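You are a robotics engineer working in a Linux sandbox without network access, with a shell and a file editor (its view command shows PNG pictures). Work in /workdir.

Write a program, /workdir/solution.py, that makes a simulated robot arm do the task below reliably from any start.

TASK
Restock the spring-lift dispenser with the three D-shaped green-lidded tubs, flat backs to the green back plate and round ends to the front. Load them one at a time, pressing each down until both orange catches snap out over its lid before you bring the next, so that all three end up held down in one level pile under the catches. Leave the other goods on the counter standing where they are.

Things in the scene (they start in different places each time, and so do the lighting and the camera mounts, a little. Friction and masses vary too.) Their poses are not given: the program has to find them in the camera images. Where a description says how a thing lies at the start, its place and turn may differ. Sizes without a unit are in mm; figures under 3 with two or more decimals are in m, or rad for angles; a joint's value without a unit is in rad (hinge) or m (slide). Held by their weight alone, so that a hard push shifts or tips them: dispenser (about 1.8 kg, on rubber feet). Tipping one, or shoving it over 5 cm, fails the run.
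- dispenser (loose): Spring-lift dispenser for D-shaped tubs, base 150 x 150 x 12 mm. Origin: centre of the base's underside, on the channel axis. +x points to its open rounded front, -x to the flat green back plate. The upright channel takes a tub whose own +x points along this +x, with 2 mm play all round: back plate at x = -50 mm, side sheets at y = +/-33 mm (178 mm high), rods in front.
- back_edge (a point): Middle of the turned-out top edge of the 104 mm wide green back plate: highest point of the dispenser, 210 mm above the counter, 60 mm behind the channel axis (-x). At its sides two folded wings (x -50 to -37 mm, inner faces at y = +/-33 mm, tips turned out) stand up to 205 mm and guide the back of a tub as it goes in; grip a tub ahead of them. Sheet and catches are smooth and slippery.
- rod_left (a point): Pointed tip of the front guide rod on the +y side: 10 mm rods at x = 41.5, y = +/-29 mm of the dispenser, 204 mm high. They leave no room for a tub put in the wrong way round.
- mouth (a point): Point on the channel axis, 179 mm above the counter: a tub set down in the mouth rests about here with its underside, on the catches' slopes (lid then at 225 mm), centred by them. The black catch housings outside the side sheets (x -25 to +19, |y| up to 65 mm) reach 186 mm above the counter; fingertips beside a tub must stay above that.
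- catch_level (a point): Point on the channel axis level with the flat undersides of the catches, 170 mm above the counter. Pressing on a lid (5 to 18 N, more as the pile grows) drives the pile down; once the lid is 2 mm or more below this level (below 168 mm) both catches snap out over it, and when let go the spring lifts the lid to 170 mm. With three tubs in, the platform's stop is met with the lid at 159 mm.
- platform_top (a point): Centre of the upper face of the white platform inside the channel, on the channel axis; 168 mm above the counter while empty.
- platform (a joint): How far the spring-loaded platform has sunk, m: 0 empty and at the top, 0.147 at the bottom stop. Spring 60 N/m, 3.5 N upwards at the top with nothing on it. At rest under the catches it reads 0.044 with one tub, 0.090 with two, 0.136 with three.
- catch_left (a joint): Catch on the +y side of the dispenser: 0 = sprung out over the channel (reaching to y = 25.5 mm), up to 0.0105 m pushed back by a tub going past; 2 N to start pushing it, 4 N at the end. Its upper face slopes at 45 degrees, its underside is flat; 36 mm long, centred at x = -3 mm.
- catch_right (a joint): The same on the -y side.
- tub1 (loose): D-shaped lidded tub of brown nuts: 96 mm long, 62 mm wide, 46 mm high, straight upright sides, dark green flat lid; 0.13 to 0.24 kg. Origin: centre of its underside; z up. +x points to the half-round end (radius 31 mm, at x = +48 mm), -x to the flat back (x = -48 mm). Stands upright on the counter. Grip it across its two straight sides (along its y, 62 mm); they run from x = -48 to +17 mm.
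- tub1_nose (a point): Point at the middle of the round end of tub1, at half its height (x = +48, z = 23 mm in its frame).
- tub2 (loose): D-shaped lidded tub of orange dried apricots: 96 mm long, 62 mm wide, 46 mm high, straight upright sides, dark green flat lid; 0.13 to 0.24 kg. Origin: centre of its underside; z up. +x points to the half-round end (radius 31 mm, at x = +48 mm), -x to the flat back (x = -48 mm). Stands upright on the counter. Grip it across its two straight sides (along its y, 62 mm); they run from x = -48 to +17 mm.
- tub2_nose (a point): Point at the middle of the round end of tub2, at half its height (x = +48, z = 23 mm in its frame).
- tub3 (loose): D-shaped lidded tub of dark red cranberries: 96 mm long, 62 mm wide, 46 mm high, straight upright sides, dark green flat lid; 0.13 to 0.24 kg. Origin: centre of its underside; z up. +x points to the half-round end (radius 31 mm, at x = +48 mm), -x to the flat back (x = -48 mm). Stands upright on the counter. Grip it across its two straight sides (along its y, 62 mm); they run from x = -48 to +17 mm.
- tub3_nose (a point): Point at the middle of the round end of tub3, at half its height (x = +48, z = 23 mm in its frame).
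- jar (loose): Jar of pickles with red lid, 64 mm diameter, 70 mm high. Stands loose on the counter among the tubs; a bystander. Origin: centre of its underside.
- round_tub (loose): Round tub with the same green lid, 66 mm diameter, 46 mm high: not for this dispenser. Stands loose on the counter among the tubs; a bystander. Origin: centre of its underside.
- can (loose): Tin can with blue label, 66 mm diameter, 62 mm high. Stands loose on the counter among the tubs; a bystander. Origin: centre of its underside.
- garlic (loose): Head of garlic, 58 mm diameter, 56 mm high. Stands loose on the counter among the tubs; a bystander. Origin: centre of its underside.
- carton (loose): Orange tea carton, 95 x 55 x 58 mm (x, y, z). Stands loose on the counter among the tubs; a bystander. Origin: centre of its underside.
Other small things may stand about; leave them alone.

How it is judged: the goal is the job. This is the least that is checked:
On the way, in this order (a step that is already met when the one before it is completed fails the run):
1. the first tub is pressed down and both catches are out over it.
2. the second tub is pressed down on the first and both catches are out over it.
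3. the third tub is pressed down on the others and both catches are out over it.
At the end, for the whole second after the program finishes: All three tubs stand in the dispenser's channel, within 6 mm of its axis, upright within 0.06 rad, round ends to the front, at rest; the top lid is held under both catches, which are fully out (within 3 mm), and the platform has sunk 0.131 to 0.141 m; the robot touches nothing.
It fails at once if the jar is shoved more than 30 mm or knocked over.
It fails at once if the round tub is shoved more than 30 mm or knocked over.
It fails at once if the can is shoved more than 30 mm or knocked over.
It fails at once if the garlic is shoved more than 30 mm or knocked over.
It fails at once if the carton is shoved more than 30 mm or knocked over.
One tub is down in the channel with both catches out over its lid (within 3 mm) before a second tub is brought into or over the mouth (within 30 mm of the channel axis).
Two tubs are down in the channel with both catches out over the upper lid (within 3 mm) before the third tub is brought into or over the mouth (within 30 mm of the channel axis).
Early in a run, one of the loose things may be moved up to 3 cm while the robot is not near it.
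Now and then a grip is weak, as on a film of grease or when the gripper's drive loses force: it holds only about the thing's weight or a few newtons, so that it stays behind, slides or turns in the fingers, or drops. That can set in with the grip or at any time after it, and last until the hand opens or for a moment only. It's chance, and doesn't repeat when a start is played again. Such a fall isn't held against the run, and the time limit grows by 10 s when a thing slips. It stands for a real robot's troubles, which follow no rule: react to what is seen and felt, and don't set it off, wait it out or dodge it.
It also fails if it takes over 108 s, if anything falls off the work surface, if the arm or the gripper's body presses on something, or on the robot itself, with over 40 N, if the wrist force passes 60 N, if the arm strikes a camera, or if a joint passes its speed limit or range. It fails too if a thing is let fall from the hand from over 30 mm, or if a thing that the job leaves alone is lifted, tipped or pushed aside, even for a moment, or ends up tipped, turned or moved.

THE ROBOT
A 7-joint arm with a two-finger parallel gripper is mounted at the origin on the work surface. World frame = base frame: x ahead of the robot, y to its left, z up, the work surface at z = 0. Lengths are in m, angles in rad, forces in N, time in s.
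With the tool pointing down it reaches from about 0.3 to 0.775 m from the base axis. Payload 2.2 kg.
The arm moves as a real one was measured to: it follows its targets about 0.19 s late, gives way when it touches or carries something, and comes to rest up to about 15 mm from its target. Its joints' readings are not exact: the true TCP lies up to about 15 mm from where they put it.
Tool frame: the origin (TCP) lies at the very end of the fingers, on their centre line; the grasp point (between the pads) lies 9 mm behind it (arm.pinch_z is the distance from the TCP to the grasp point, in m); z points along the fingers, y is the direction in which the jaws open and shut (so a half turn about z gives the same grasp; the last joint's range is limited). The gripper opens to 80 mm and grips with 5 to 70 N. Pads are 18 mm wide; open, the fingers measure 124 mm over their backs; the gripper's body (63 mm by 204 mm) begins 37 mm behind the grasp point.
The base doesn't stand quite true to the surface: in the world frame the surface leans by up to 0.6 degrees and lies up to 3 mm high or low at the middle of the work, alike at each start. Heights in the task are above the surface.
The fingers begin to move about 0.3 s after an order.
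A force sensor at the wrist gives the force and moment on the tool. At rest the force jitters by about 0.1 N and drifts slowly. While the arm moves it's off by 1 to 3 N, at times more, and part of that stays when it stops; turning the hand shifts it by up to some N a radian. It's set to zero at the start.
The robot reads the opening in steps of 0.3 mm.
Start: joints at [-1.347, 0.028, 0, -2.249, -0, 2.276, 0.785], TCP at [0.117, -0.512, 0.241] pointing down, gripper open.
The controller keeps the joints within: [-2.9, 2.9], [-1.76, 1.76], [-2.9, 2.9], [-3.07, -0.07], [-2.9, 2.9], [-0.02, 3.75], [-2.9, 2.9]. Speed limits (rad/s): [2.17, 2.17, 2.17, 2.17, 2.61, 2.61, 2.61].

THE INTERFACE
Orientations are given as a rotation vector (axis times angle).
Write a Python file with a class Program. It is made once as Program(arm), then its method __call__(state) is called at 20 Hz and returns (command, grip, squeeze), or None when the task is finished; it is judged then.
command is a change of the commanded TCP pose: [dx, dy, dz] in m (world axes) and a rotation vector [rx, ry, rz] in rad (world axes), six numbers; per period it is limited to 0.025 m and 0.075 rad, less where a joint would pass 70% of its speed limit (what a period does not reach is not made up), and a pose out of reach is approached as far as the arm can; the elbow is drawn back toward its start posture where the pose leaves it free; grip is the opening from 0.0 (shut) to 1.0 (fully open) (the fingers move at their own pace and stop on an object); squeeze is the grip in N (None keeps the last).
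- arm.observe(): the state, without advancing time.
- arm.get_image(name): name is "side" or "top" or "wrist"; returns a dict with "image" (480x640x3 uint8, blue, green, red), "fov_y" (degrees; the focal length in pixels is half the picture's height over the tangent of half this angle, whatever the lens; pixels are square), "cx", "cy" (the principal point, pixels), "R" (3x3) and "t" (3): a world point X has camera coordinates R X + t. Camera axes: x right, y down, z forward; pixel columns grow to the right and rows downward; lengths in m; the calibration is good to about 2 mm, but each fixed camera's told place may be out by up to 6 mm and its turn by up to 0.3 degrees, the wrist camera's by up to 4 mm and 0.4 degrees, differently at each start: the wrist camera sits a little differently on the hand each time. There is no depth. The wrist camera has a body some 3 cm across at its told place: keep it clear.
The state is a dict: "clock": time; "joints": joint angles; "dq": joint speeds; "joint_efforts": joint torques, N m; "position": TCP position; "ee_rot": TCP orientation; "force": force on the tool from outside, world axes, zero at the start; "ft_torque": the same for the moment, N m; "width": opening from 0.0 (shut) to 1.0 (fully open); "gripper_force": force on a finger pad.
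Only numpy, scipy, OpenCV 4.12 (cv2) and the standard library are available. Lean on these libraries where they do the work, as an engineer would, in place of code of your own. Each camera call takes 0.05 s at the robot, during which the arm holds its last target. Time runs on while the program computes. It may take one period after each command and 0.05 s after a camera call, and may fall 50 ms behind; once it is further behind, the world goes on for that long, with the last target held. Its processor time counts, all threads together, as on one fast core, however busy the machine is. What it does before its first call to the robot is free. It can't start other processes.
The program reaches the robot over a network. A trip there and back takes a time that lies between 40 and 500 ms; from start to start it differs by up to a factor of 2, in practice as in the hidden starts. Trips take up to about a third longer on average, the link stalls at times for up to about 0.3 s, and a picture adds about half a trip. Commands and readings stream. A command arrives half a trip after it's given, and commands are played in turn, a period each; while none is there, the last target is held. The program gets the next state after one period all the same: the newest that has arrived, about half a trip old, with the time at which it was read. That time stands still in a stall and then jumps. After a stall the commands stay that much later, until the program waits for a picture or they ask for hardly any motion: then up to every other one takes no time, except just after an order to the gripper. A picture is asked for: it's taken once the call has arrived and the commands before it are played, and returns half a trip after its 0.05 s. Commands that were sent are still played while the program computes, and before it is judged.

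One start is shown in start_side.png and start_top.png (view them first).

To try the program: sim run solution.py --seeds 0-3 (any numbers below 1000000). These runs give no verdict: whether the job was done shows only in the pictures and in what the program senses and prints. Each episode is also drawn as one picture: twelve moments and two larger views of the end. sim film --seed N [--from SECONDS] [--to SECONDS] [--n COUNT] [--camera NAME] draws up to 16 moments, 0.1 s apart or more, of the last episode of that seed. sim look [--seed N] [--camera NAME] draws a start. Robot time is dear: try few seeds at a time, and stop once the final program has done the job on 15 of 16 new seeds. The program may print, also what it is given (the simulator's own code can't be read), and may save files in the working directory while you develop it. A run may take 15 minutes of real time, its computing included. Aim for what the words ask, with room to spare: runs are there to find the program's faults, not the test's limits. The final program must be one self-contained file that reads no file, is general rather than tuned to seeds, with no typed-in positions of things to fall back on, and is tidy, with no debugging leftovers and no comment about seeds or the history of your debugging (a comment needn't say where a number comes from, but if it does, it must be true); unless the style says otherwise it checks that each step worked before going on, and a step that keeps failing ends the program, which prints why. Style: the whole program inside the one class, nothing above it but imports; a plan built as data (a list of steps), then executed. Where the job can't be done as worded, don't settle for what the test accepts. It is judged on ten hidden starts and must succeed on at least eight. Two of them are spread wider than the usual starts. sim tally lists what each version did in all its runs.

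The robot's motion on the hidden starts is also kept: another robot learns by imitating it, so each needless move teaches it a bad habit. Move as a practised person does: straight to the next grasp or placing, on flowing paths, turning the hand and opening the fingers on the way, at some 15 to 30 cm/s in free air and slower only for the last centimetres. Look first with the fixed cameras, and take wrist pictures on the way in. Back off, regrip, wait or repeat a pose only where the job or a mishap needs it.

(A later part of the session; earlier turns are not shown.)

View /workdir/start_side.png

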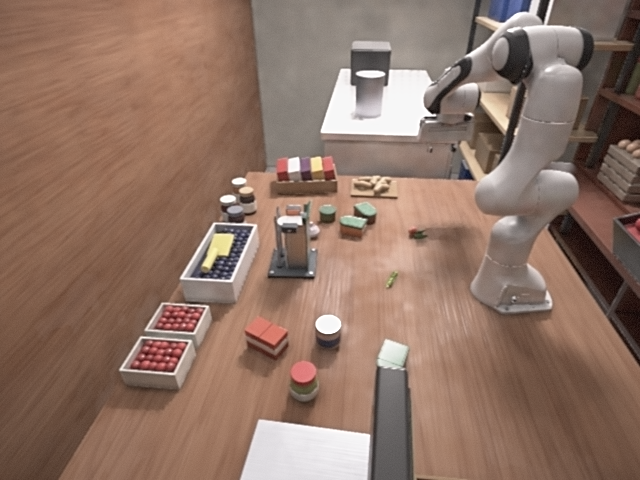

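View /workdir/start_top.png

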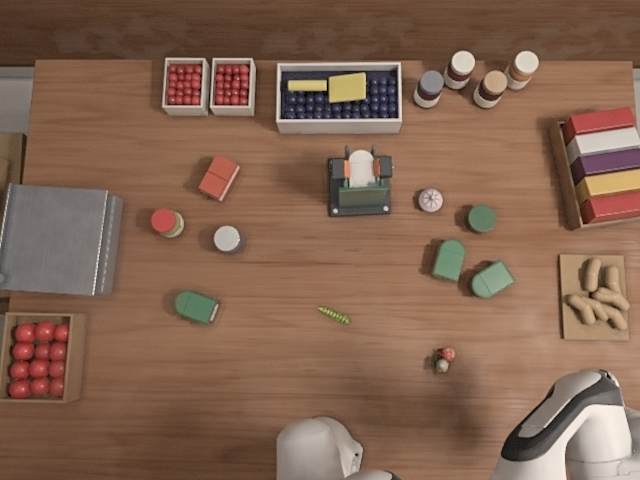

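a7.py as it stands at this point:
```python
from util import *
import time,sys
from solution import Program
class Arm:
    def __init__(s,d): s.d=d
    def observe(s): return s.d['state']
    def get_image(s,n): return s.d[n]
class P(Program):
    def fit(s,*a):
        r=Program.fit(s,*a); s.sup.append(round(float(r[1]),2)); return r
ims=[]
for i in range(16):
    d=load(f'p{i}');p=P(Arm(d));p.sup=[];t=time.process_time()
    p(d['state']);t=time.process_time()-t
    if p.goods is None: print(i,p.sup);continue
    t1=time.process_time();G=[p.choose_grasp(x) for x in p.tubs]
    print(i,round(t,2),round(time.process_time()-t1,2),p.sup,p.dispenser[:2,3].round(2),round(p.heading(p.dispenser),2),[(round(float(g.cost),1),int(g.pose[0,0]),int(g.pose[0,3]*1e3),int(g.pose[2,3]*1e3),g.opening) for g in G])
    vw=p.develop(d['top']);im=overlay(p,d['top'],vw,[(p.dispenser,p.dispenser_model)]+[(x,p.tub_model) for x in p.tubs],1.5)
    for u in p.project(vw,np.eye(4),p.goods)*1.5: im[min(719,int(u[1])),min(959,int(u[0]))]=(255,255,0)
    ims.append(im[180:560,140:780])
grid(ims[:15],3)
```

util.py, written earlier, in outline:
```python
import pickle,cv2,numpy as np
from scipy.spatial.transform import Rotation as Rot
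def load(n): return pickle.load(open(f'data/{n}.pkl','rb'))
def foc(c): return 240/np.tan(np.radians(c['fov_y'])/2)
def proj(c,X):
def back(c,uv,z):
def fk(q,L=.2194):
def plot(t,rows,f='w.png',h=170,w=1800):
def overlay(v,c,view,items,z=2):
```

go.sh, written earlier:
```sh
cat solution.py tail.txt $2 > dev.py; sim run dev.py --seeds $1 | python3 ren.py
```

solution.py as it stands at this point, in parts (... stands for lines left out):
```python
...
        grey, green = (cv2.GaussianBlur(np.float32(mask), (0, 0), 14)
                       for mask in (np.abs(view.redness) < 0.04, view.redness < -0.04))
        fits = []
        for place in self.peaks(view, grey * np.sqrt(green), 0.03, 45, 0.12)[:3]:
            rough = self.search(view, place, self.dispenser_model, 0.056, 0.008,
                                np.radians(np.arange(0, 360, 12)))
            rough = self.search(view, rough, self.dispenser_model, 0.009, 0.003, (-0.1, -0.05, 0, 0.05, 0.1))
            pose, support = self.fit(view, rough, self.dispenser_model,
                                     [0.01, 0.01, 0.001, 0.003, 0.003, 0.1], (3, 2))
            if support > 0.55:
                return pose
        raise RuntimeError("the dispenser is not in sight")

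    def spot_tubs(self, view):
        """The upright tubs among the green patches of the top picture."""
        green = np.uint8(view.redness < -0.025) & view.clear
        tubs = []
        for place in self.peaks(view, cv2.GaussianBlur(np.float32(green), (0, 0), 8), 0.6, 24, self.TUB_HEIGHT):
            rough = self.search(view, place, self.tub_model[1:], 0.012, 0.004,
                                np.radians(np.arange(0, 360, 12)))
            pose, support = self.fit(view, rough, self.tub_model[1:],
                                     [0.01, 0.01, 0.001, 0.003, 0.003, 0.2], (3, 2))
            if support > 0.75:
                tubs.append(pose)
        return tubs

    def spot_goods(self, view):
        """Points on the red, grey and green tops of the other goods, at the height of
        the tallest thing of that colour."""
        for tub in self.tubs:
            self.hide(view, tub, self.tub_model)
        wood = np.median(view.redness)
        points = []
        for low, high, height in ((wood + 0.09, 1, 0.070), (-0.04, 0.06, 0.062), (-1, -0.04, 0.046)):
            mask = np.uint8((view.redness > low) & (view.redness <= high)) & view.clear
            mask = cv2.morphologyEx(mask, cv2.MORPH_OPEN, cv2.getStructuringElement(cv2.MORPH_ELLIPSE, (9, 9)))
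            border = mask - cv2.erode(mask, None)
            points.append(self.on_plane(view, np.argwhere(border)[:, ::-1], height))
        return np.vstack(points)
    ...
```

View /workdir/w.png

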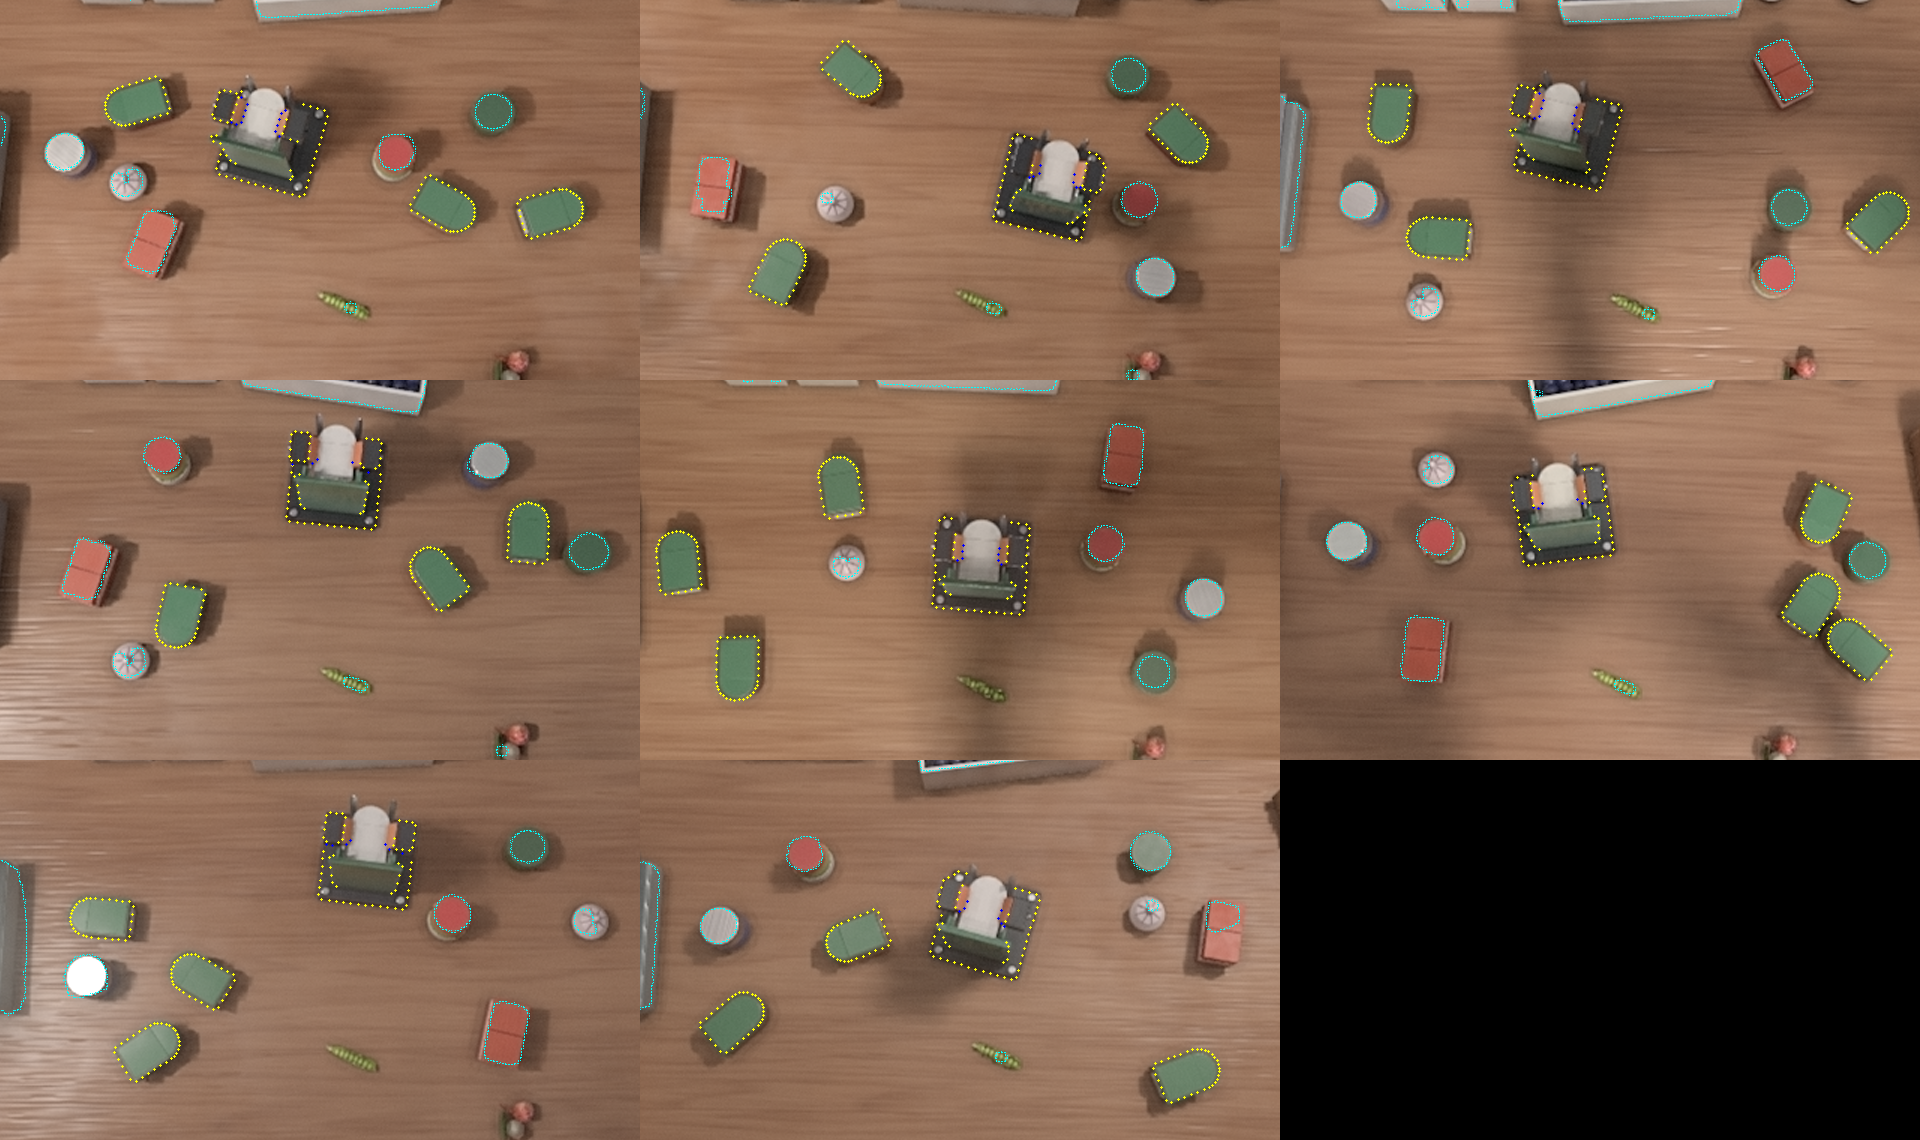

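```bash
cd /workdir; cat > ed.py <<'E'
import re
class Ed:
    def __enter__(s): s.s=open('/workdir/solution.py').read(); return s
    def __exit__(s,t,*a):
        if t is None: open('/workdir/solution.py','w').write(s.s)
    def r(s,a,b):
        assert s.s.count(a)==1,(s.s.count(a),a); s.s=s.s.replace(a,b)
    def m(s,name,body):
        m=re.search(r'    def %s\(.*?\n\n(?=    (def |@|# -))'%name,s.s,re.S); assert m,name
        s.s=s.s[:m.start()]+(body.strip('\n')+'\n\n' if body else '')+s.s[m.end():]
E
python3 - <<'E'
from ed import Ed
with Ed() as e:
    e.m('spot_tubs','''
    def spot_tubs(self, view):
        """The green patches of the top picture that fill the outline of an upright tub's lid."""
        green = np.float32(view.redness < -0.015) * view.clear
        lids = SimpleNamespace(**vars(view))
        lids.redness = 1.5 * np.clip(view.redness, -0.09, 0.05)
        lids.image = 500 * lids.redness[..., None]
        lid = self.tub_model[1:]
        inside = self.rim(lid[0][0]) * (0.85, 0.8, 1)
        tubs = []
        for place in self.peaks(view, cv2.GaussianBlur(green, (0, 0), 8), 0.6, 24, self.TUB_HEIGHT):
            rough = self.search(lids, place, lid, 0.015, 0.003, np.radians(np.arange(0, 360, 10)))
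            pose, support = self.fit(lids, rough, lid, [0.01, 0.01, 0.001, 0.003, 0.003, 0.2], (3, 2))
            if support > 0.7 and self.sample(green, self.project(view, pose, inside)).mean() > 0.93:
                tubs.append(pose)
        return tubs
''')
    e.r('''        wood = np.median(view.redness)
        points = []
        for low, high, height in ((wood + 0.09, 1, 0.070), (-0.04, 0.06, 0.062), (-1, -0.04, 0.046)):
            mask = np.uint8((view.redness > low) & (view.redness <= high)) & view.clear
            mask = cv2.morphologyEx(mask, cv2.MORPH_OPEN, cv2.getStructuringElement(cv2.MORPH_ELLIPSE, (9, 9)))
''','''        blue, green, red = cv2.split(view.image)
        redder_than_wood = (view.redness > np.median(view.redness) + 0.03) & (green - blue < 0.3 * (red - green))
        disc = cv2.getStructuringElement(cv2.MORPH_ELLIPSE, (11, 11))
        points = []
        for mask, height in ((redder_than_wood, 0.070), (np.abs(view.redness - 0.02) < 0.06, 0.062),
                             (view.redness < -0.04, self.TUB_HEIGHT)):
            mask = cv2.morphologyEx(np.uint8(mask) & view.clear, cv2.MORPH_OPEN, disc)
''')
    e.r('border = mask - cv2.erode(mask, None)','border = cv2.dilate(mask, None) - mask')
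    e.r('45, 0.12)[:3]','45, 0.12)[:6]')
    e.r('support > 0.55','support > 0.45')
E
OMP_NUM_THREADS=1 python3 a7.py
cat > an.py <<'E'
from util import *
import sys
from solution import Program
P=Program(None)
show=lambda p:np.r_[p[:3,3]*1e3,Rot.from_matrix(p[:3,:3]).as_euler('xyz',degrees=True)].round(1)
L,I=load('r'+sys.argv[1]);inv=np.linalg.inv
for a,l in zip(L,L[1:]):
    if a['ph']!=l['ph']: print(f"{l['clock']:.2f} {l['ph']:22s} err",((l['hand']-l['wanted'])*1e3).round(1),'trim',(l['trim']*1e3).round(0),'F',l['force'].round(1),round(l['width']*80,1),round(l['gripper_force']))
ims=[]
for c in I:
    vw=P.develop(c);F={f[0]:f for f in c['fits']}
    for n,p,S,sup,tc,tool in F.values():
        vw.to_camera=tc
        q=p@P.frame((0,0,.179)) if 'disp' in n else inv(tool)@p if 'held' in n else inv(c['mem']['dispenser'])@p if 'seated' in n or 'latched' in n else p
        print(round(c['st']['clock'],1),c['who'],n,show(q),round(sup,2), show(c['mem']['held'])[:3] if 'held' in n else '')
    ims.append(overlay(P,c,vw,[(f[1],f[2]) for f in F.values()],1))
grid(ims[2:][:12] if len(sys.argv)<3 else ims[int(sys.argv[2]):][:12],3)
t=np.array([l['clock'] for l in L]);g=lambda k:np.array([l[k] for l in L])
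plot(t,[('xyz',g('hand')[:,:3].T),('z',[g('hand')[:,2],g('wanted')[:,2]]),('err',np.clip(g('hand')-g('wanted'),-.008,.008)[:,:3].T),('trim',g('trim')[:,:3].T),('F',g('force').T),('w',[g('width')*80,g('gripper_force')])],'m0.png',h=140)
E
time sh go.sh 0; python3 an.py 0
```

View /workdir/w.png

```text
0 0.37 0.05 [0.76, 0.61, 0.91, 0.94, 0.91, 0.61] [0.57 0.09] -0.28 [(-2.8, 1, -3, 20, 0.074), (-2.8, 1, -3, 20, 0.074), (-2.7, 1, -3, 26, 0.074)]
1 0.36 0.05 [0.79, 0.68, 0.91, 0.91, 0.94, 0.58] [0.54 0.06] 0.26 [(-2.8, 1, -3, 20, 0.074), (-2.7, 1, -3, 20, 0.074), (-2.8, 1, -3, 20, 0.074)]
2 0.35 0.05 [0.62, 0.76, 0.82, 0.88, 0.77, 0.58] [ 0.5  -0.13] -0.23 [(-2.6, 1, -3, 32, 0.074), (-2.6, 1, -3, 32, 0.074), (0.2, -1, -3, 20, 0.074)]
3 0.36 0.05 [0.66, 0.69, 1.0, 1.0, 0.97, 0.65] [ 0.61 -0.08] 0.04 [(-2.8, 1, -3, 20, 0.074), (-2.6, 1, -3, 32, 0.074), (-2.8, 1, -3, 20, 0.074)]
4 0.33 0.05 [0.56, 0.75, 0.79, 0.82, 0.9, 0.56] [0.58 0.09] -0.24 [(-2.8, 1, -3, 20, 0.074), (-2.7, 1, -3, 26, 0.074), (-2.7, 1, -3, 26, 0.074)]
5 0.34 0.05 [0.6, 0.79, 1.0, 1.0, 0.97, 0.59] [ 0.63 -0.01] -0.11 [(-2.6, 1, -3, 32, 0.074), (-2.7, 1, -3, 26, 0.074), (-2.8, 1, -3, 20, 0.074)]
Could not survey the counter: 2 tubs are in sight, not 3. Trying again.
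Could not survey the counter: 2 tubs are in sight, not 3. Trying again.
Could not survey the counter: 2 tubs are in sight, not 3. Trying again.
Giving up, cannot survey the counter: 2 tubs are in sight, not 3.
6 [0.76, 0.15, 0.14, 0.64, 0.88, 0.94, 0.68, 0.55, 0.76, 0.15, 0.14, 0.64, 0.88, 0.94, 0.68, 0.55, 0.76, 0.15, 0.14, 0.64, 0.88, 0.94, 0.68, 0.55, 0.76, 0.15, 0.14, 0.64, 0.88, 0.94, 0.68, 0.55]
7 0.37 0.05 [0.72, 0.63, 1.0, 1.0, 1.0, 0.59] [ 0.6  -0.01] -0.16 [(-2.8, 1, -3, 20, 0.074), (-2.8, 1, -3, 20, 0.074), (-2.7, 1, -3, 26, 0.074)]
8 0.35 0.05 [0.6, 0.73, 0.97, 1.0, 0.94, 0.58] [0.57 0.06] 0.16 [(2.3, 1, -3, 26, 0.074), (-2.8, 1, -3, 20, 0.074), (-2.8, 1, -3, 20, 0.074)]
9 0.36 0.04 [0.62, 0.69, 0.97, 0.97, 0.91, 0.58] [0.64 0.01] 0.15 [(-2.6, 1, -3, 32, 0.074), (-2.7, 1, -3, 26, 0.074), (-2.8, 1, -3, 20, 0.074)]
10 0.33 0.05 [0.8, 0.72, 0.88, 0.82, 0.76, 0.55] [0.57 0.02] -0.2 [(-2.8, 1, -3, 20, 0.074), (-2.4, 1, -12, 26, 0.074), (-2.7, 1, -3, 26, 0.074)]
11 0.37 0.05 [0.7, 0.57, 0.94, 0.85, 0.9, 0.56] [ 0.61 -0.07] -0.27 [(-2.7, 1, -3, 26, 0.074), (-2.8, 1, -3, 20, 0.074), (0.3, -1, -3, 26, 0.074)]
12 0.35 0.04 [0.9, 0.7, 1.0, 1.0, 0.94, 0.61] [0.59 0.1 ] -0.18 [(-2.8, 1, -3, 20, 0.074), (-2.6, 1, -3, 32, 0.074), (-2.8, 1, -3, 20, 0.074)]
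13 0.37 0.05 [0.54, 0.56, 0.94, 0.97, 0.97, 0.58] [ 0.64 -0.05] -0.13 [(-2.8, 1, -3, 20, 0.074), (-2.7, 1, -3, 26, 0.074), (4.1, 1, 5, 26, 0.07)]
14 0.35 0.05 [0.74, 0.59, 1.0, 0.97, 0.88, 0.61] [ 0.55 -0.  ] 0.19 [(-2.7, 1, -3, 26, 0.074), (-2.6, 1, -3, 32, 0.074), (-2.8, 1, -3, 20, 0.074)]
15 0.32 0.04 [0.79, 0.65, 0.88, 0.91, 0.91] [0.52 0.  ] -0.27 [(-2.8, 1, -3, 20, 0.074), (-2.7, 1, -3, 26, 0.074), (-2.6, 1, -3, 32, 0.074)]
seed 0: ran (60.73 s, 1.2 s of it while the program computed)
  peaks (forces smoothed over 0.04 s; joint_speed as a share of its limit): {'wrist_N': 16.46, 'joint_speed': 0.39}
  printed:
    All three tubs are held under the catches.
seed 0 drawn, picture: /workdir/pics/film_19_0.png
1 run
0.84 pick/glide             err [-0.1 -0.1  0.1 -0.  -0.  -0. ] trim [ 0.  0. -0.  0.  0.  0.] F [ 0.  -0.1 -0.1] 80.0 0
3.85 pick/settle/wait       err [-1.8  0.7 23.3  4.7  0.4  6.7] trim [  1.  -5.  -1. -16.  -5. -14.] F [-0.1 -0.4  0.5] 73.9 0
4.55 pick/glide             err [-0.9 -1.7  1.9 -4.4  3.   1.1] trim [  4.  -4.  -2. -17.  -7. -12.] F [-0.   0.2  0. ] 73.9 0
5.34 pick/settle/wait       err [-0.9  0.1 19.2 -7.9  4.2  4. ] trim [  5.  -3.  -1.  -7. -13. -17.] F [-0.2  0.1  0. ] 73.9 0
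5.70 pick/grip/wait         err [-0.6  0.8  1.8 -0.8  3.5 -4.5] trim [  5.  -3.  -1.  -5. -15. -17.] F [-0.3  0.  -0.3] 73.9 0
6.39 carry/glide            err [  1.4  -0.1   1.8  -0.   -0.1 -15.1] trim [  4.  -3.  -3.  -4. -15.  -5.] F [-0.4  0.3  0.7] 61.3 40
9.53 seat/glide             err [-2.8  4.8 -2.1 13.1 -6.3 -3.1] trim [ 1.  3.  3. 13.  8. 12.] F [-1.  -0.2 -2.6] 61.3 40
10.60 seat/settle/wait       err [-9.1 -2.6 10.3 12.3 29.9 10.1] trim [ 3.  0. -1. -4.  5.  8.] F [-0.2 -0.8 -1.8] 61.3 40
11.20 seat/glide             err [-1.  -0.3 -5.5  5.1 21.7 14.6] trim [  5.   1.   2. -12. -20.  -6.] F [-1.6 -0.3 -2.6] 61.3 40
12.35 seat/settle/wait       err [ 1.8 -0.3  5.4 -2.5 -2.8 -3.1] trim [  1.   1.  -1. -12. -25. -10.] F [-1.7 -0.5 -1.9] 61.3 40
12.50 seat/release/wait      err [ 1.1 -0.6  0.3 -2.9 -2.2 -3. ] trim [  1.   1.  -1. -11. -24. -10.] F [-1.1 -0.2 -2.3] 61.3 40
13.11 seat/glide             err [ 1.1 -0.  -3.2 -7.  -4.1 -1. ] trim [  1.   1.   1.  -6. -23.  -8.] F [-1.1 -0.2 -0. ] 68.9 0
13.60 seat                   err [  3.5  -0.6 -35.5 -16.4 -44.2  -4.8] trim [ -1.   1.   1.   0. -18.  -5.] F [-1.4 -0.4 -1.1] 73.9 0
13.98 press/wait             err [  4.2  -0.6  -2.  -12.9 -37.7 -11.8] trim [ -1.   1.   1.   1. -16.  -4.] F [-1.6 -0.3  1.1] 73.9 0
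14.53 press/glide            err [  1.3  -0.6  -2.   -9.1 -24.9  -8.5] trim [-4.  2.  2. 10. 12.  5.] F [-1.1 -0.4  0.1] 34.4 0
16.02 press/wait             err [-1.5 -0.4 23.8  0.2 20.5  1.2] trim [ 1.  3. -1. 16.  0.  7.] F [-4.1 -1.4  5.7] 0.5 3
17.58 press/glide            err [-1.2  0.1  1.1  2.2 -1.8  3.2] trim [  4.   3.  -0.  13. -18.   2.] F [-5.7 -1.   5.4] 0.5 3
18.87 pick/glide             err [  8.3   0.5   0.6  -1.5 -28.2  -0.7] trim [ 2.  2.  1. 10. -5. -2.] F [-1.5 -0.3  0.7] 0.5 0
22.88 pick/settle/wait       err [  4.9  -3.   21.9 -23.2  -2.5  11. ] trim [ 2. -2. -1. -1. -8. -8.] F [-0.  -2.4  0.1] 73.9 0
23.74 pick/glide             err [  2.   -0.1   0.1  -3.6  -0.9 -13.4] trim [-1.  3. -1. 13. -6. -1.] F [-0.5 -2.6 -0.1] 73.9 0
24.43 pick/settle/wait       err [-0.3  0.6 22.6  0.8 -0.1 -4.3] trim [-2.  2. -1. 13. -6.  6.] F [-0.4 -2.9  0. ] 73.9 0
26.38 pick/grip/wait         err [-1.6 -1.   0.4 -0.4 -0.5  0.6] trim [  5.   5.  -4.  13. -10.   7.] F [-0.3 -2.8 -0.1] 73.9 0
27.28 carry/glide            err [ 1.6  0.8 -0.6  2.1 -4.5 -0.5] trim [ 4.  5. -4. 12. -6.  7.] F [-0.9 -2.7 -0.2] 61.3 40
31.10 seat/glide             err [ 2.9 -3.7  2.5 16.3 13.3  9.5] trim [ -2.  -2.   6.  21. -15. -13.] F [-1.5 -0.6 -1.3] 61.1 40
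32.07 seat/settle/wait       err [-7.3 -1.9  8.4 23.3  1.  -2.7] trim [  2.  -1.  -1.   1. -20. -11.] F [-1.1 -0.2 -1.8] 61.1 40
32.90 seat/glide             err [-1.2 -0.4 -2.2  3.  -5.7  0.4] trim [  6.   1.   2. -11. -19. -10.] F [-1.6 -0.4 -1.5] 61.1 40
34.07 seat/settle/wait       err [ 3.   0.1  6.4 -4.6  8.  -1.2] trim [  5.   0.  -1.  -9. -17. -10.] F [-1.6 -0.6 -1.8] 61.1 40
34.22 seat/release/wait      err [ 3.4 -0.3  1.1 -5.3  9.2 -1.8] trim [  4.   1.  -1.  -8. -19. -10.] F [-2.4 -0.4 -1.6] 61.1 40
34.81 seat/glide             err [ 4.1  0.2 -3.  -1.9  0.6 -1. ] trim [  1.   1.   1.  -4. -25.  -8.] F [-0.9 -0.3  0.2] 67.4 0
35.32 seat                   err [  2.9   2.5 -29.6 -10.4 -60.1  -5.1] trim [ -1.  -1.   1.  -5. -22.  -5.] F [-1.5 -0.4 -0.6] 73.9 0
35.69 press/wait             err [  3.6  -1.4  -1.7 -13.  -40.6 -13.9] trim [ -2.  -1.   1.  -4. -19.  -4.] F [-1.  -0.4  0.5] 73.9 0
36.20 press/glide            err [  1.3  -1.3  -2.  -14.  -30.9 -10.1] trim [-4.  0.  2.  6.  8.  6.] F [-1.4 -0.6  0.1] 39.5 0
37.69 press/wait             err [-2.7 -0.6 29.1 -1.2 20.2  2.3] trim [ 2.  3. -1. 21.  5.  6.] F [-5.7 -1.4  7.5] 0.5 4
39.25 press/glide            err [-2.2 -0.1  0.3  3.6  0.5  3.7] trim [  8.   3.   0.  18. -22.  -1.] F [-9.  -1.2  8.9] 0.5 4
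40.48 pick/glide             err [ 10.3   2.2   0.6   9.9 -27.5   1. ] trim [ 3.  2.  1. 11. -6. -5.] F [-1.3 -0.6  1.2] 0.5 0
43.88 pick/settle/wait       err [ -3.2   3.9  24.7  12.6 -10.6 -14.1] trim [  3.  -2.  -1.  -2. -14.   3.] F [ 1.2 -0.9  0.5] 73.9 0
44.49 pick/glide             err [-0.7  1.7  0.9  8.9 -3.7 -5.6] trim [  5.  -3.  -1.  -8. -12.   8.] F [ 0.7 -0.4 -0.1] 73.9 0
45.30 pick/settle/wait       err [-0.3 -0.6 24.9  1.3 -2.6 15.3] trim [  4.  -3.  -1. -14.  -7.  -1.] F [ 0.3 -0.2 -0.2] 73.9 0
45.69 pick/grip/wait         err [-1.1 -0.6  2.8 -2.7  4.1 10.3] trim [  5.  -3.  -2. -13.  -8.  -7.] F [ 0.3 -0.5 -0.2] 73.9 0
46.45 carry/glide            err [ 1.  -0.5  0.9 -1.6  2.9 -1.5] trim [  4.  -2.  -3. -10. -12. -11.] F [ 0.3 -0.1  0.4] 62.4 0
49.49 seat/glide             err [ -1.8   4.7  -1.4   5.    2.8 -13.6] trim [ 1.  2.  2. -9. 15. 13.] F [-1.3 -0.3 -1.2] 61.3 40
50.52 seat/settle/wait       err [-6.5 -3.2  8.7  1.  29.5 10.5] trim [  3.  -1.  -1. -11.   6.   8.] F [-1.2 -0.5 -2. ] 61.3 40
51.22 seat/glide             err [-0.3 -1.2 -3.6  0.4 19.6 13.9] trim [  5.   1.   1. -11. -17.  -4.] F [-1.2 -0.4 -1.3] 61.3 40
52.37 seat/settle/wait       err [ 2.7  0.4 11.2  0.3 -5.6 -3.3] trim [  1.   1.  -1. -11. -24. -12.] F [-1.7 -0.9 -1.7] 61.3 40
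52.66 seat/release/wait      err [ 0.7 -0.3  0.9 -0.5 -3.2 -4.5] trim [  0.   1.  -1. -11. -22. -10.] F [-1.2 -0.3 -2. ] 61.3 40
53.35 seat/glide             err [ 0.2  0.2 -2.  -3.4 -2.3 -2.9] trim [ -0.   1.   0.  -9. -20.  -7.] F [-1.  -0.1 -0.3] 66.6 0
53.86 seat                   err [  1.4   0.3 -37.7  -9.9 -22.1  -5.2] trim [ -1.   1.   1.  -6. -18.  -3.] F [-1.3 -0.5 -0.5] 73.9 0
54.34 press/wait             err [  4.3  -0.6  -2.5 -12.3 -35.2  -9. ] trim [ -1.   1.   1.  -5. -16.  -3.] F [-1.6 -0.3  0.5] 73.9 0
54.90 press/glide            err [  1.8  -1.2  -1.9 -14.3 -25.1  -7.7] trim [-4.  1.  2.  5. 11.  4.] F [-1.3 -0.1 -0.1] 34.4 0
56.40 press/wait             err [-1.1  0.4 28.7  1.8 13.6  1.4] trim [ 0.  2. -1. 15.  6.  7.] F [-4.1 -0.5  8. ] 0.5 4
57.93 press/glide            err [-0.8  0.7  0.8  4.2 -1.1  2.9] trim [ 2.  1. -0.  8. -8.  2.] F [-5.1  0.   8.9] 0.5 5
59.18                        err [  6.2  -0.9   0.4   0.  -17.9  -3.8] trim [ 1.  0.  1.  3.  1. -1.] F [-1.7 -0.3  0.9] 0.5 0
0.2 calibrate_wrist_camera calibrate_wrist_camera [ 150.4 -582.3  335.7  159.5    0.  -167.1] 0.79 
0.6 survey spot_dispenser [573.7  91.1 179.   -0.    0.  -16.1] 0.64 
0.6 survey spot_tubs [ 598.6 -254.4   -0.     0.     0.   -39.7] 0.61 
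3.1 pick locate_tub [ 447.3 -361.     3.7   -0.3   -1.1  -73.2] 0.95 
9.5 carry locate_held_tub [  1.2   0.3  21.  179.9  -2.   -0.1] 0.7 [ 3. -0. 20.]
9.5 carry locate_dispenser [584.   94.9 187.5  -0.7  -1.5 -15.2] 0.88 
14.0 seat check_seated [  1.1   2.  177.2   2.5  -1.2   1.2] 0.71 
18.9 press locate_dispenser [583.8  94.9 187.   -0.8  -1.2 -15.1] 0.74 
22.1 pick locate_tub [632.5 297.4   5.3  -1.   -1.2 108.1] 0.84 
31.1 carry locate_held_tub [  4.7   0.6  26.9 179.9  -3.1  -0.2] 0.67 [ 3. -0. 26.]
31.1 carry locate_dispenser [584.2  93.7 187.1  -0.9  -1.4 -14.8] 0.73 
35.7 seat check_seated [  0.3   2.2 177.8   0.8   1.1  -1.2] 0.65 
40.5 press locate_dispenser [583.9  95.1 187.2  -1.3  -1.3 -14.8] 0.78 
43.2 pick locate_tub [ 459.5 -191.3    3.2   -0.4   -0.4 -119.1] 0.78 
49.5 carry locate_held_tub [  1.7   0.7  20.9 180.   -1.2  -0.1] 0.85 [ 3. -0. 20.]
49.5 carry locate_dispenser [584.2  94.5 187.3  -0.9  -1.5 -14.9] 0.71 
54.3 seat check_seated [ -0.2   1.8 176.5   2.3   0.4   0.5] 0.8 
59.2 press locate_dispenser [583.9  95.1 187.3  -1.3  -1.4 -14.7] 0.78 

real	1m20.354s
user	0m0.047s
sys	0m0.036s
```

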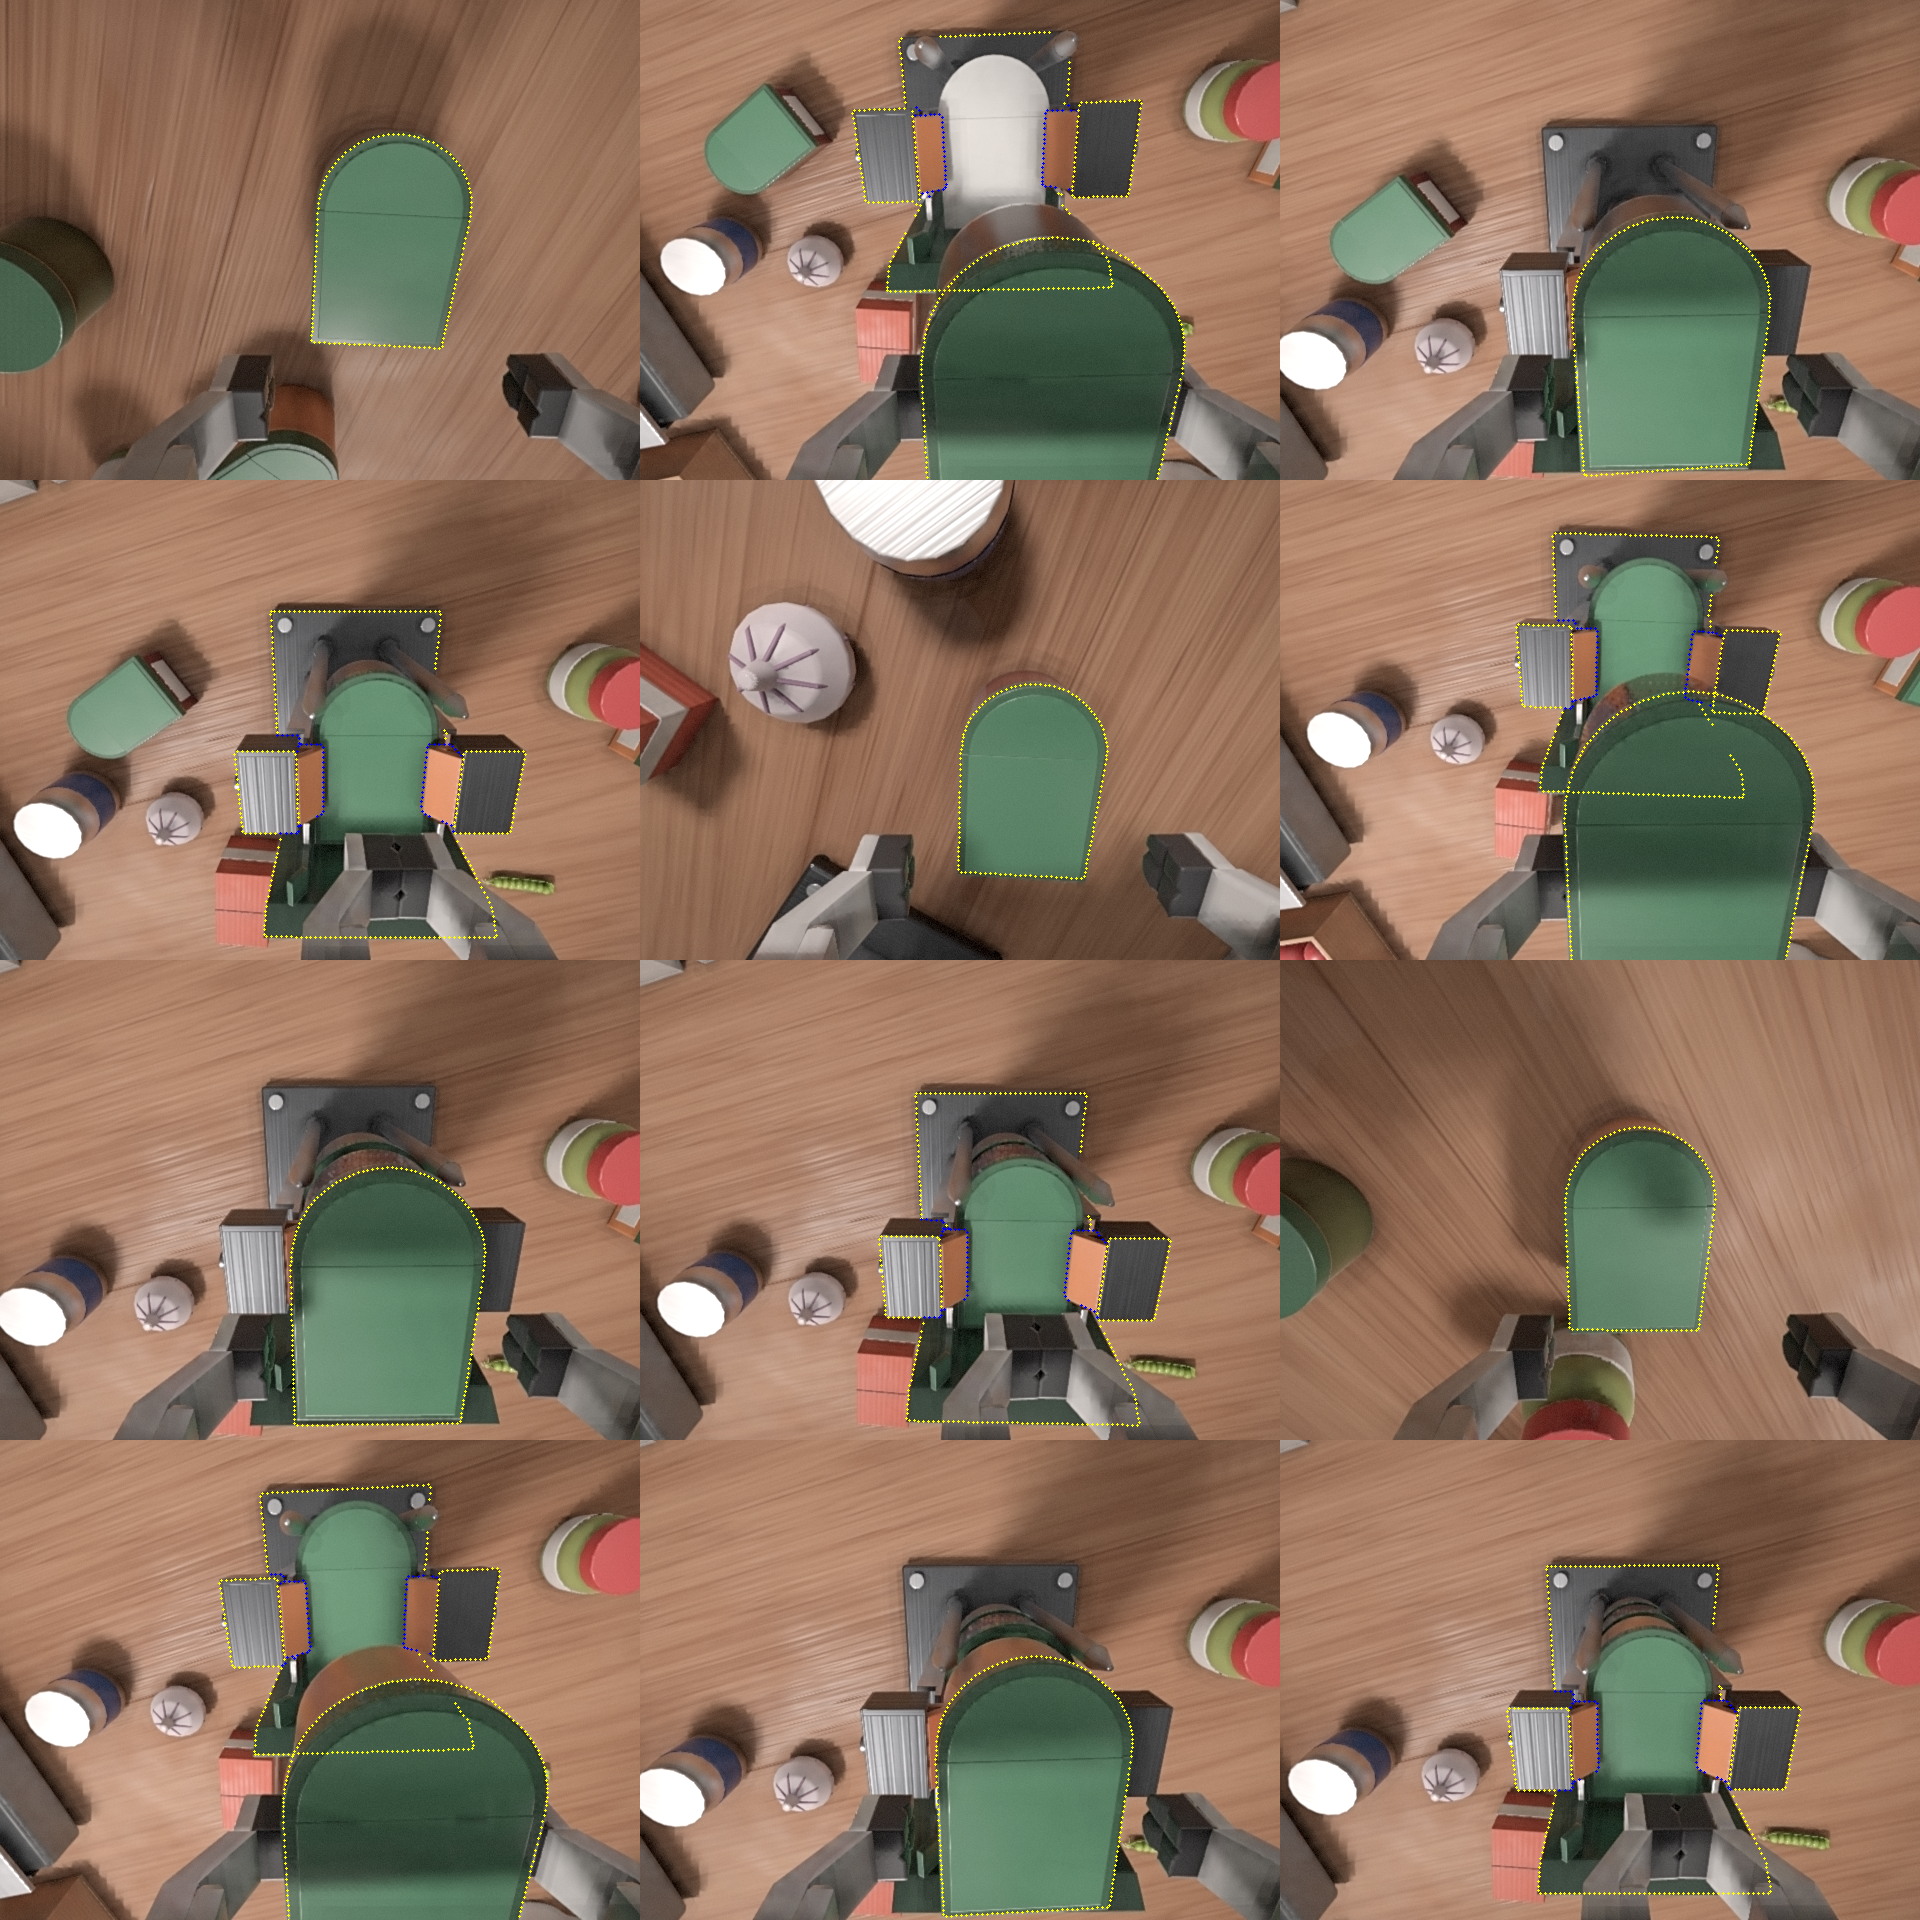

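View /workdir/m0.png

```bash
cd /workdir; python3 -c "
from util import *
L,I=load('r0')
for l in L:
  if 36.6<l['clock']<40.2: print(round(l['clock'],2),(l['hand'][:3]*1e3).round(1),((l['wanted']+l['trim']-l['hand'])*1e3).round(1),l['force'].round(1),l['ft_torque'].round(2))
" | awk 'NR%2'
```

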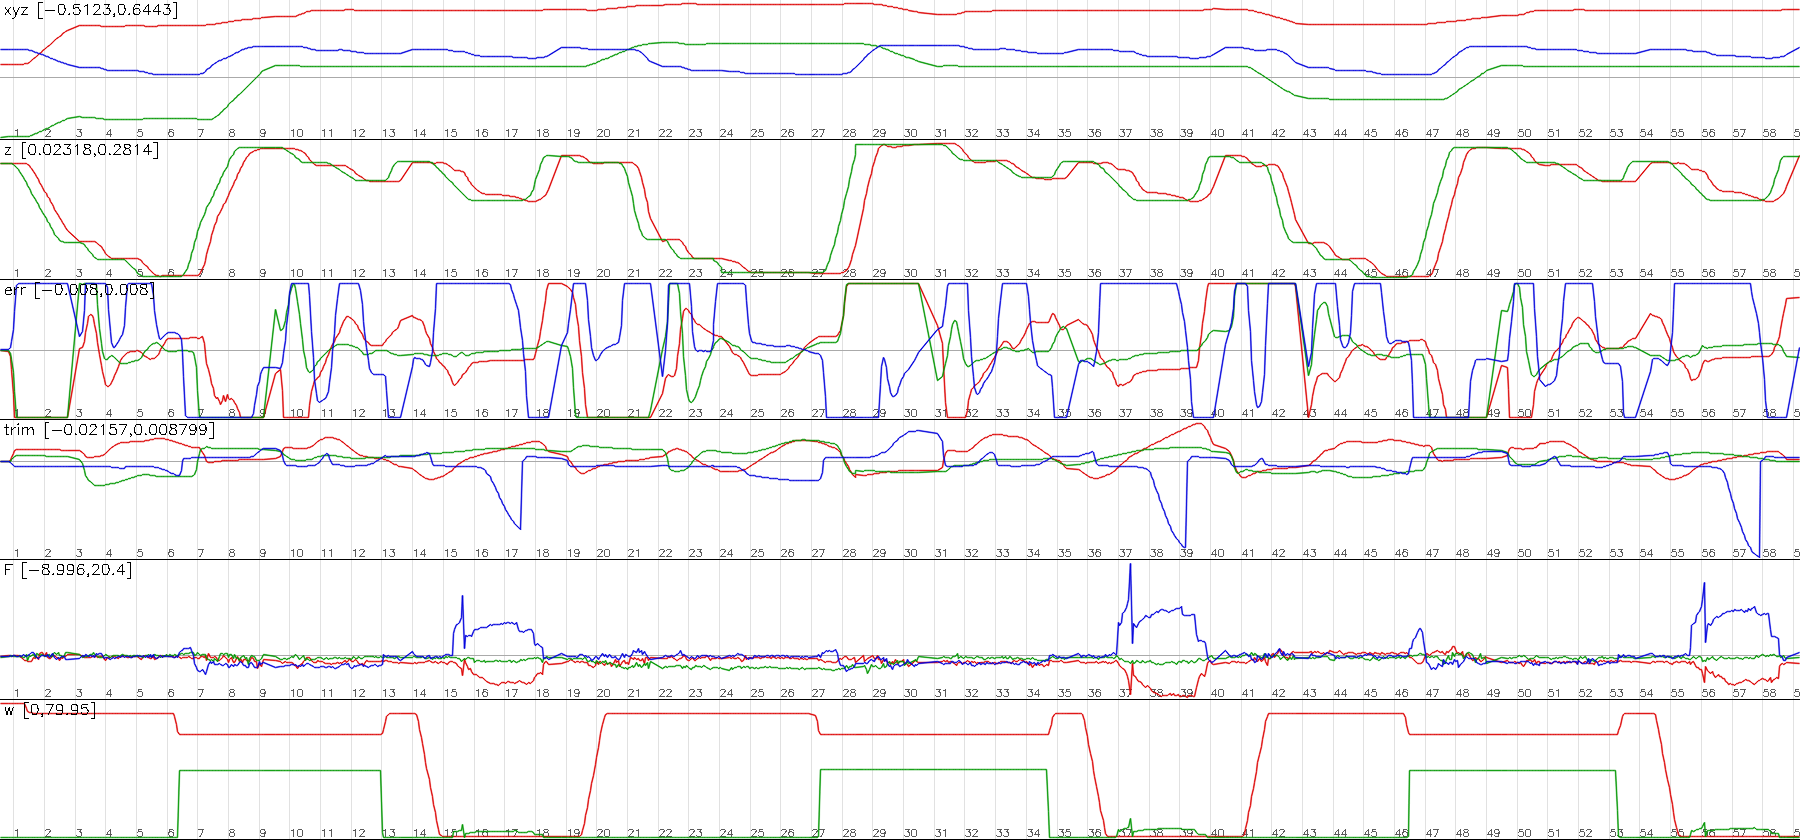

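```text
36.65 [577.6  94.8 243. ] [ -0.9   2.5 -21.5  25.9  30.8   9.7] [-1.6 -0.4 -0.1] [0.03 0.09 0.01]
36.75 [577.3  94.9 241.4] [ -0.2   2.4 -25.9  24.9  28.8   8.4] [-1.7 -0.4  0.2] [0.03 0.06 0.01]
36.85 [576.7  94.9 237.5] [  1.    2.5 -28.   24.7  22.    7.2] [-1.5 -0.5  0.7] [0.03 0.04 0.  ]
36.95 [575.8  94.7 231.9] [  2.6   2.7 -28.4  25.2  11.1   6.2] [-0.9  0.   0.3] [0.04 0.04 0.02]
37.05 [575.9  94.7 230. ] [  3.2   2.9 -32.5  24.8   6.    5.7] [-2.1 -0.7  6.6] [-0.04  0.24 -0.  ]
37.15 [575.8  94.6 229.8] [  3.9   3.  -38.4  23.6   3.3   5.4] [-2.8 -0.8  9.4] [-0.05  0.34  0.  ]
37.25 [576.1  94.6 229.3] [  4.3   3.1 -43.9  22.6   1.6   5.3] [-3.8 -1.2 10.6] [-0.09  0.58 -0.02]
37.34 [576.4  94.6 227.6] [  4.7   3.2 -48.2  21.8  -1.1   5.5] [-5.3 -1.2 12.3] [-0.15  0.94 -0.02]
37.45 [576.8  94.7 224.3] [  4.8   3.1 -50.6  20.9  -3.6   5.8] [-1.7 -0.9  2.8] [-0.1   0.1   0.01]
37.55 [577.4  94.8 214.5] [  4.7   3.1 -44.   20.8  -6.8   5.2] [-4.4 -1.4  6.4] [-0.09  0.73  0.  ]
37.64 [577.5  94.9 204.7] [  5.    3.1 -34.9  21.6 -12.6   4.4] [-5.5 -1.1  7.1] [-0.12  0.88  0.01]
37.75 [577.7  95.  195.5] [  5.2   3.1 -25.8  22.4 -18.4   3.5] [-5.7 -1.4  7.9] [-0.13  1.02  0.01]
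37.85 [577.7  95.1 189.8] [  5.5   3.2 -20.2  22.7 -22.3   2.9] [-6.6 -1.3  8.5] [-0.14  1.12  0.02]
37.95 [577.8  95.1 186.5] [  5.8   3.2 -17.2  22.8 -25.3   2.3] [-6.4 -1.1  8.7] [-0.16  1.2   0.01]
38.03 [577.8  95.1 185.5] [  6.1   3.2 -16.9  22.7 -27.7   1.8] [-7.1 -1.1  8.5] [-0.18  1.27  0.02]
38.14 [577.9  95.1 185.3] [  6.4   3.3 -18.6  22.5 -29.7   1.4] [-8.1 -1.4  9.1] [-0.23  1.47  0.02]
38.24 [577.9  95.1 185.1] [  6.8   3.3 -20.5  22.3 -31.6   1. ] [-8.3 -1.8  9.7] [-0.25  1.58  0.02]
38.34 [577.9  95.2 184.7] [  7.1   3.3 -22.2  21.9 -32.7   0.5] [-8.6 -1.8 10. ] [-0.27  1.65  0.01]
38.44 [578.   95.2 184.2] [  7.4   3.4 -23.6  21.4 -32.9   0.1] [-8.6 -1.8 10.1] [-0.29  1.68  0.  ]
38.55 [578.   95.2 183.2] [  7.8   3.4 -24.5  20.4 -31.3  -0.4] [-8.6 -1.5 10.1] [-0.28  1.64  0.01]
38.65 [577.9  95.3 182.2] [  8.1   3.4 -25.2  19.3 -28.7  -0.9] [-8.4 -1.4  9.6] [-0.29  1.6  -0.  ]
38.74 [578.   95.3 181.2] [  8.5   3.4 -25.6  18.2 -26.2  -1.5] [-8.6 -1.3  9.9] [-0.29  1.61 -0.01]
38.83 [578.   95.3 179.9] [  8.8   3.3 -25.7  17.2 -24.2  -2. ] [-8.7 -1.5 10.2] [-0.3   1.65 -0.02]
38.95 [578.   95.4 178. ] [  9.1   3.3 -24.9  16.3 -22.4  -2.6] [-8.5 -1.2 10.4] [-0.3   1.7  -0.03]
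39.05 [578.   95.4 176.5] [  9.4   3.3 -24.2  15.6 -21.7  -3.2] [-9.  -1.4 10.8] [-0.31  1.76 -0.03]
39.14 [578.1  95.4 174.4] [  9.7   3.3 -22.8  15.  -21.5  -3.8] [-8.6 -1.   8.9] [-0.27  1.62 -0.04]
39.25 [578.1  95.5 171.5] [  9.9   3.3  -0.3  14.7 -22.4  -4.5] [-9.  -1.2  8.9] [-0.27  1.66 -0.04]
39.34 [578.2  95.5 169.5] [ 10.2   3.3   4.3  14.3 -23.4  -5.1] [-8.7 -1.2  9. ] [-0.27  1.68 -0.04]
39.45 [578.2  95.5 168.1] [ 10.5   3.3  10.5  14.  -24.2  -5.7] [-9.  -1.5  9.2] [-0.28  1.67 -0.03]
39.55 [578.2  95.5 167.7] [ 10.8   3.3  18.6  13.5 -24.5  -6.3] [-6.9 -1.2  4.8] [-0.22  1.26 -0.04]
39.65 [580.5  95.8 169.9] [  8.6   2.9  31.5  12.1 -19.2  -6.7] [-4.6 -0.6  3.4] [-0.11  0.76 -0.03]
39.74 [583.5  96.3 173. ] [  5.3   2.4  48.   10.1 -10.8  -7.1] [-4.1 -1.   3.1] [-0.12  0.71 -0.02]
39.83 [586.1  96.7 176.4] [ 1.9  1.8 64.1  7.9 -1.3 -7.4] [-3.9 -0.7  2.8] [-0.11  0.69 -0.02]
39.95 [589.8  97.3 181.9] [-3.1  0.9 71.8  4.8 13.  -7.7] [-1.2 -0.3 -0.8] [0.01 0.07 0.01]
40.04 [592.   97.7 189.6] [-7.   0.2 67.4  3.1 19.7 -7.9] [-1.7  0.  -1.4] [0.01 0.1  0.01]
```

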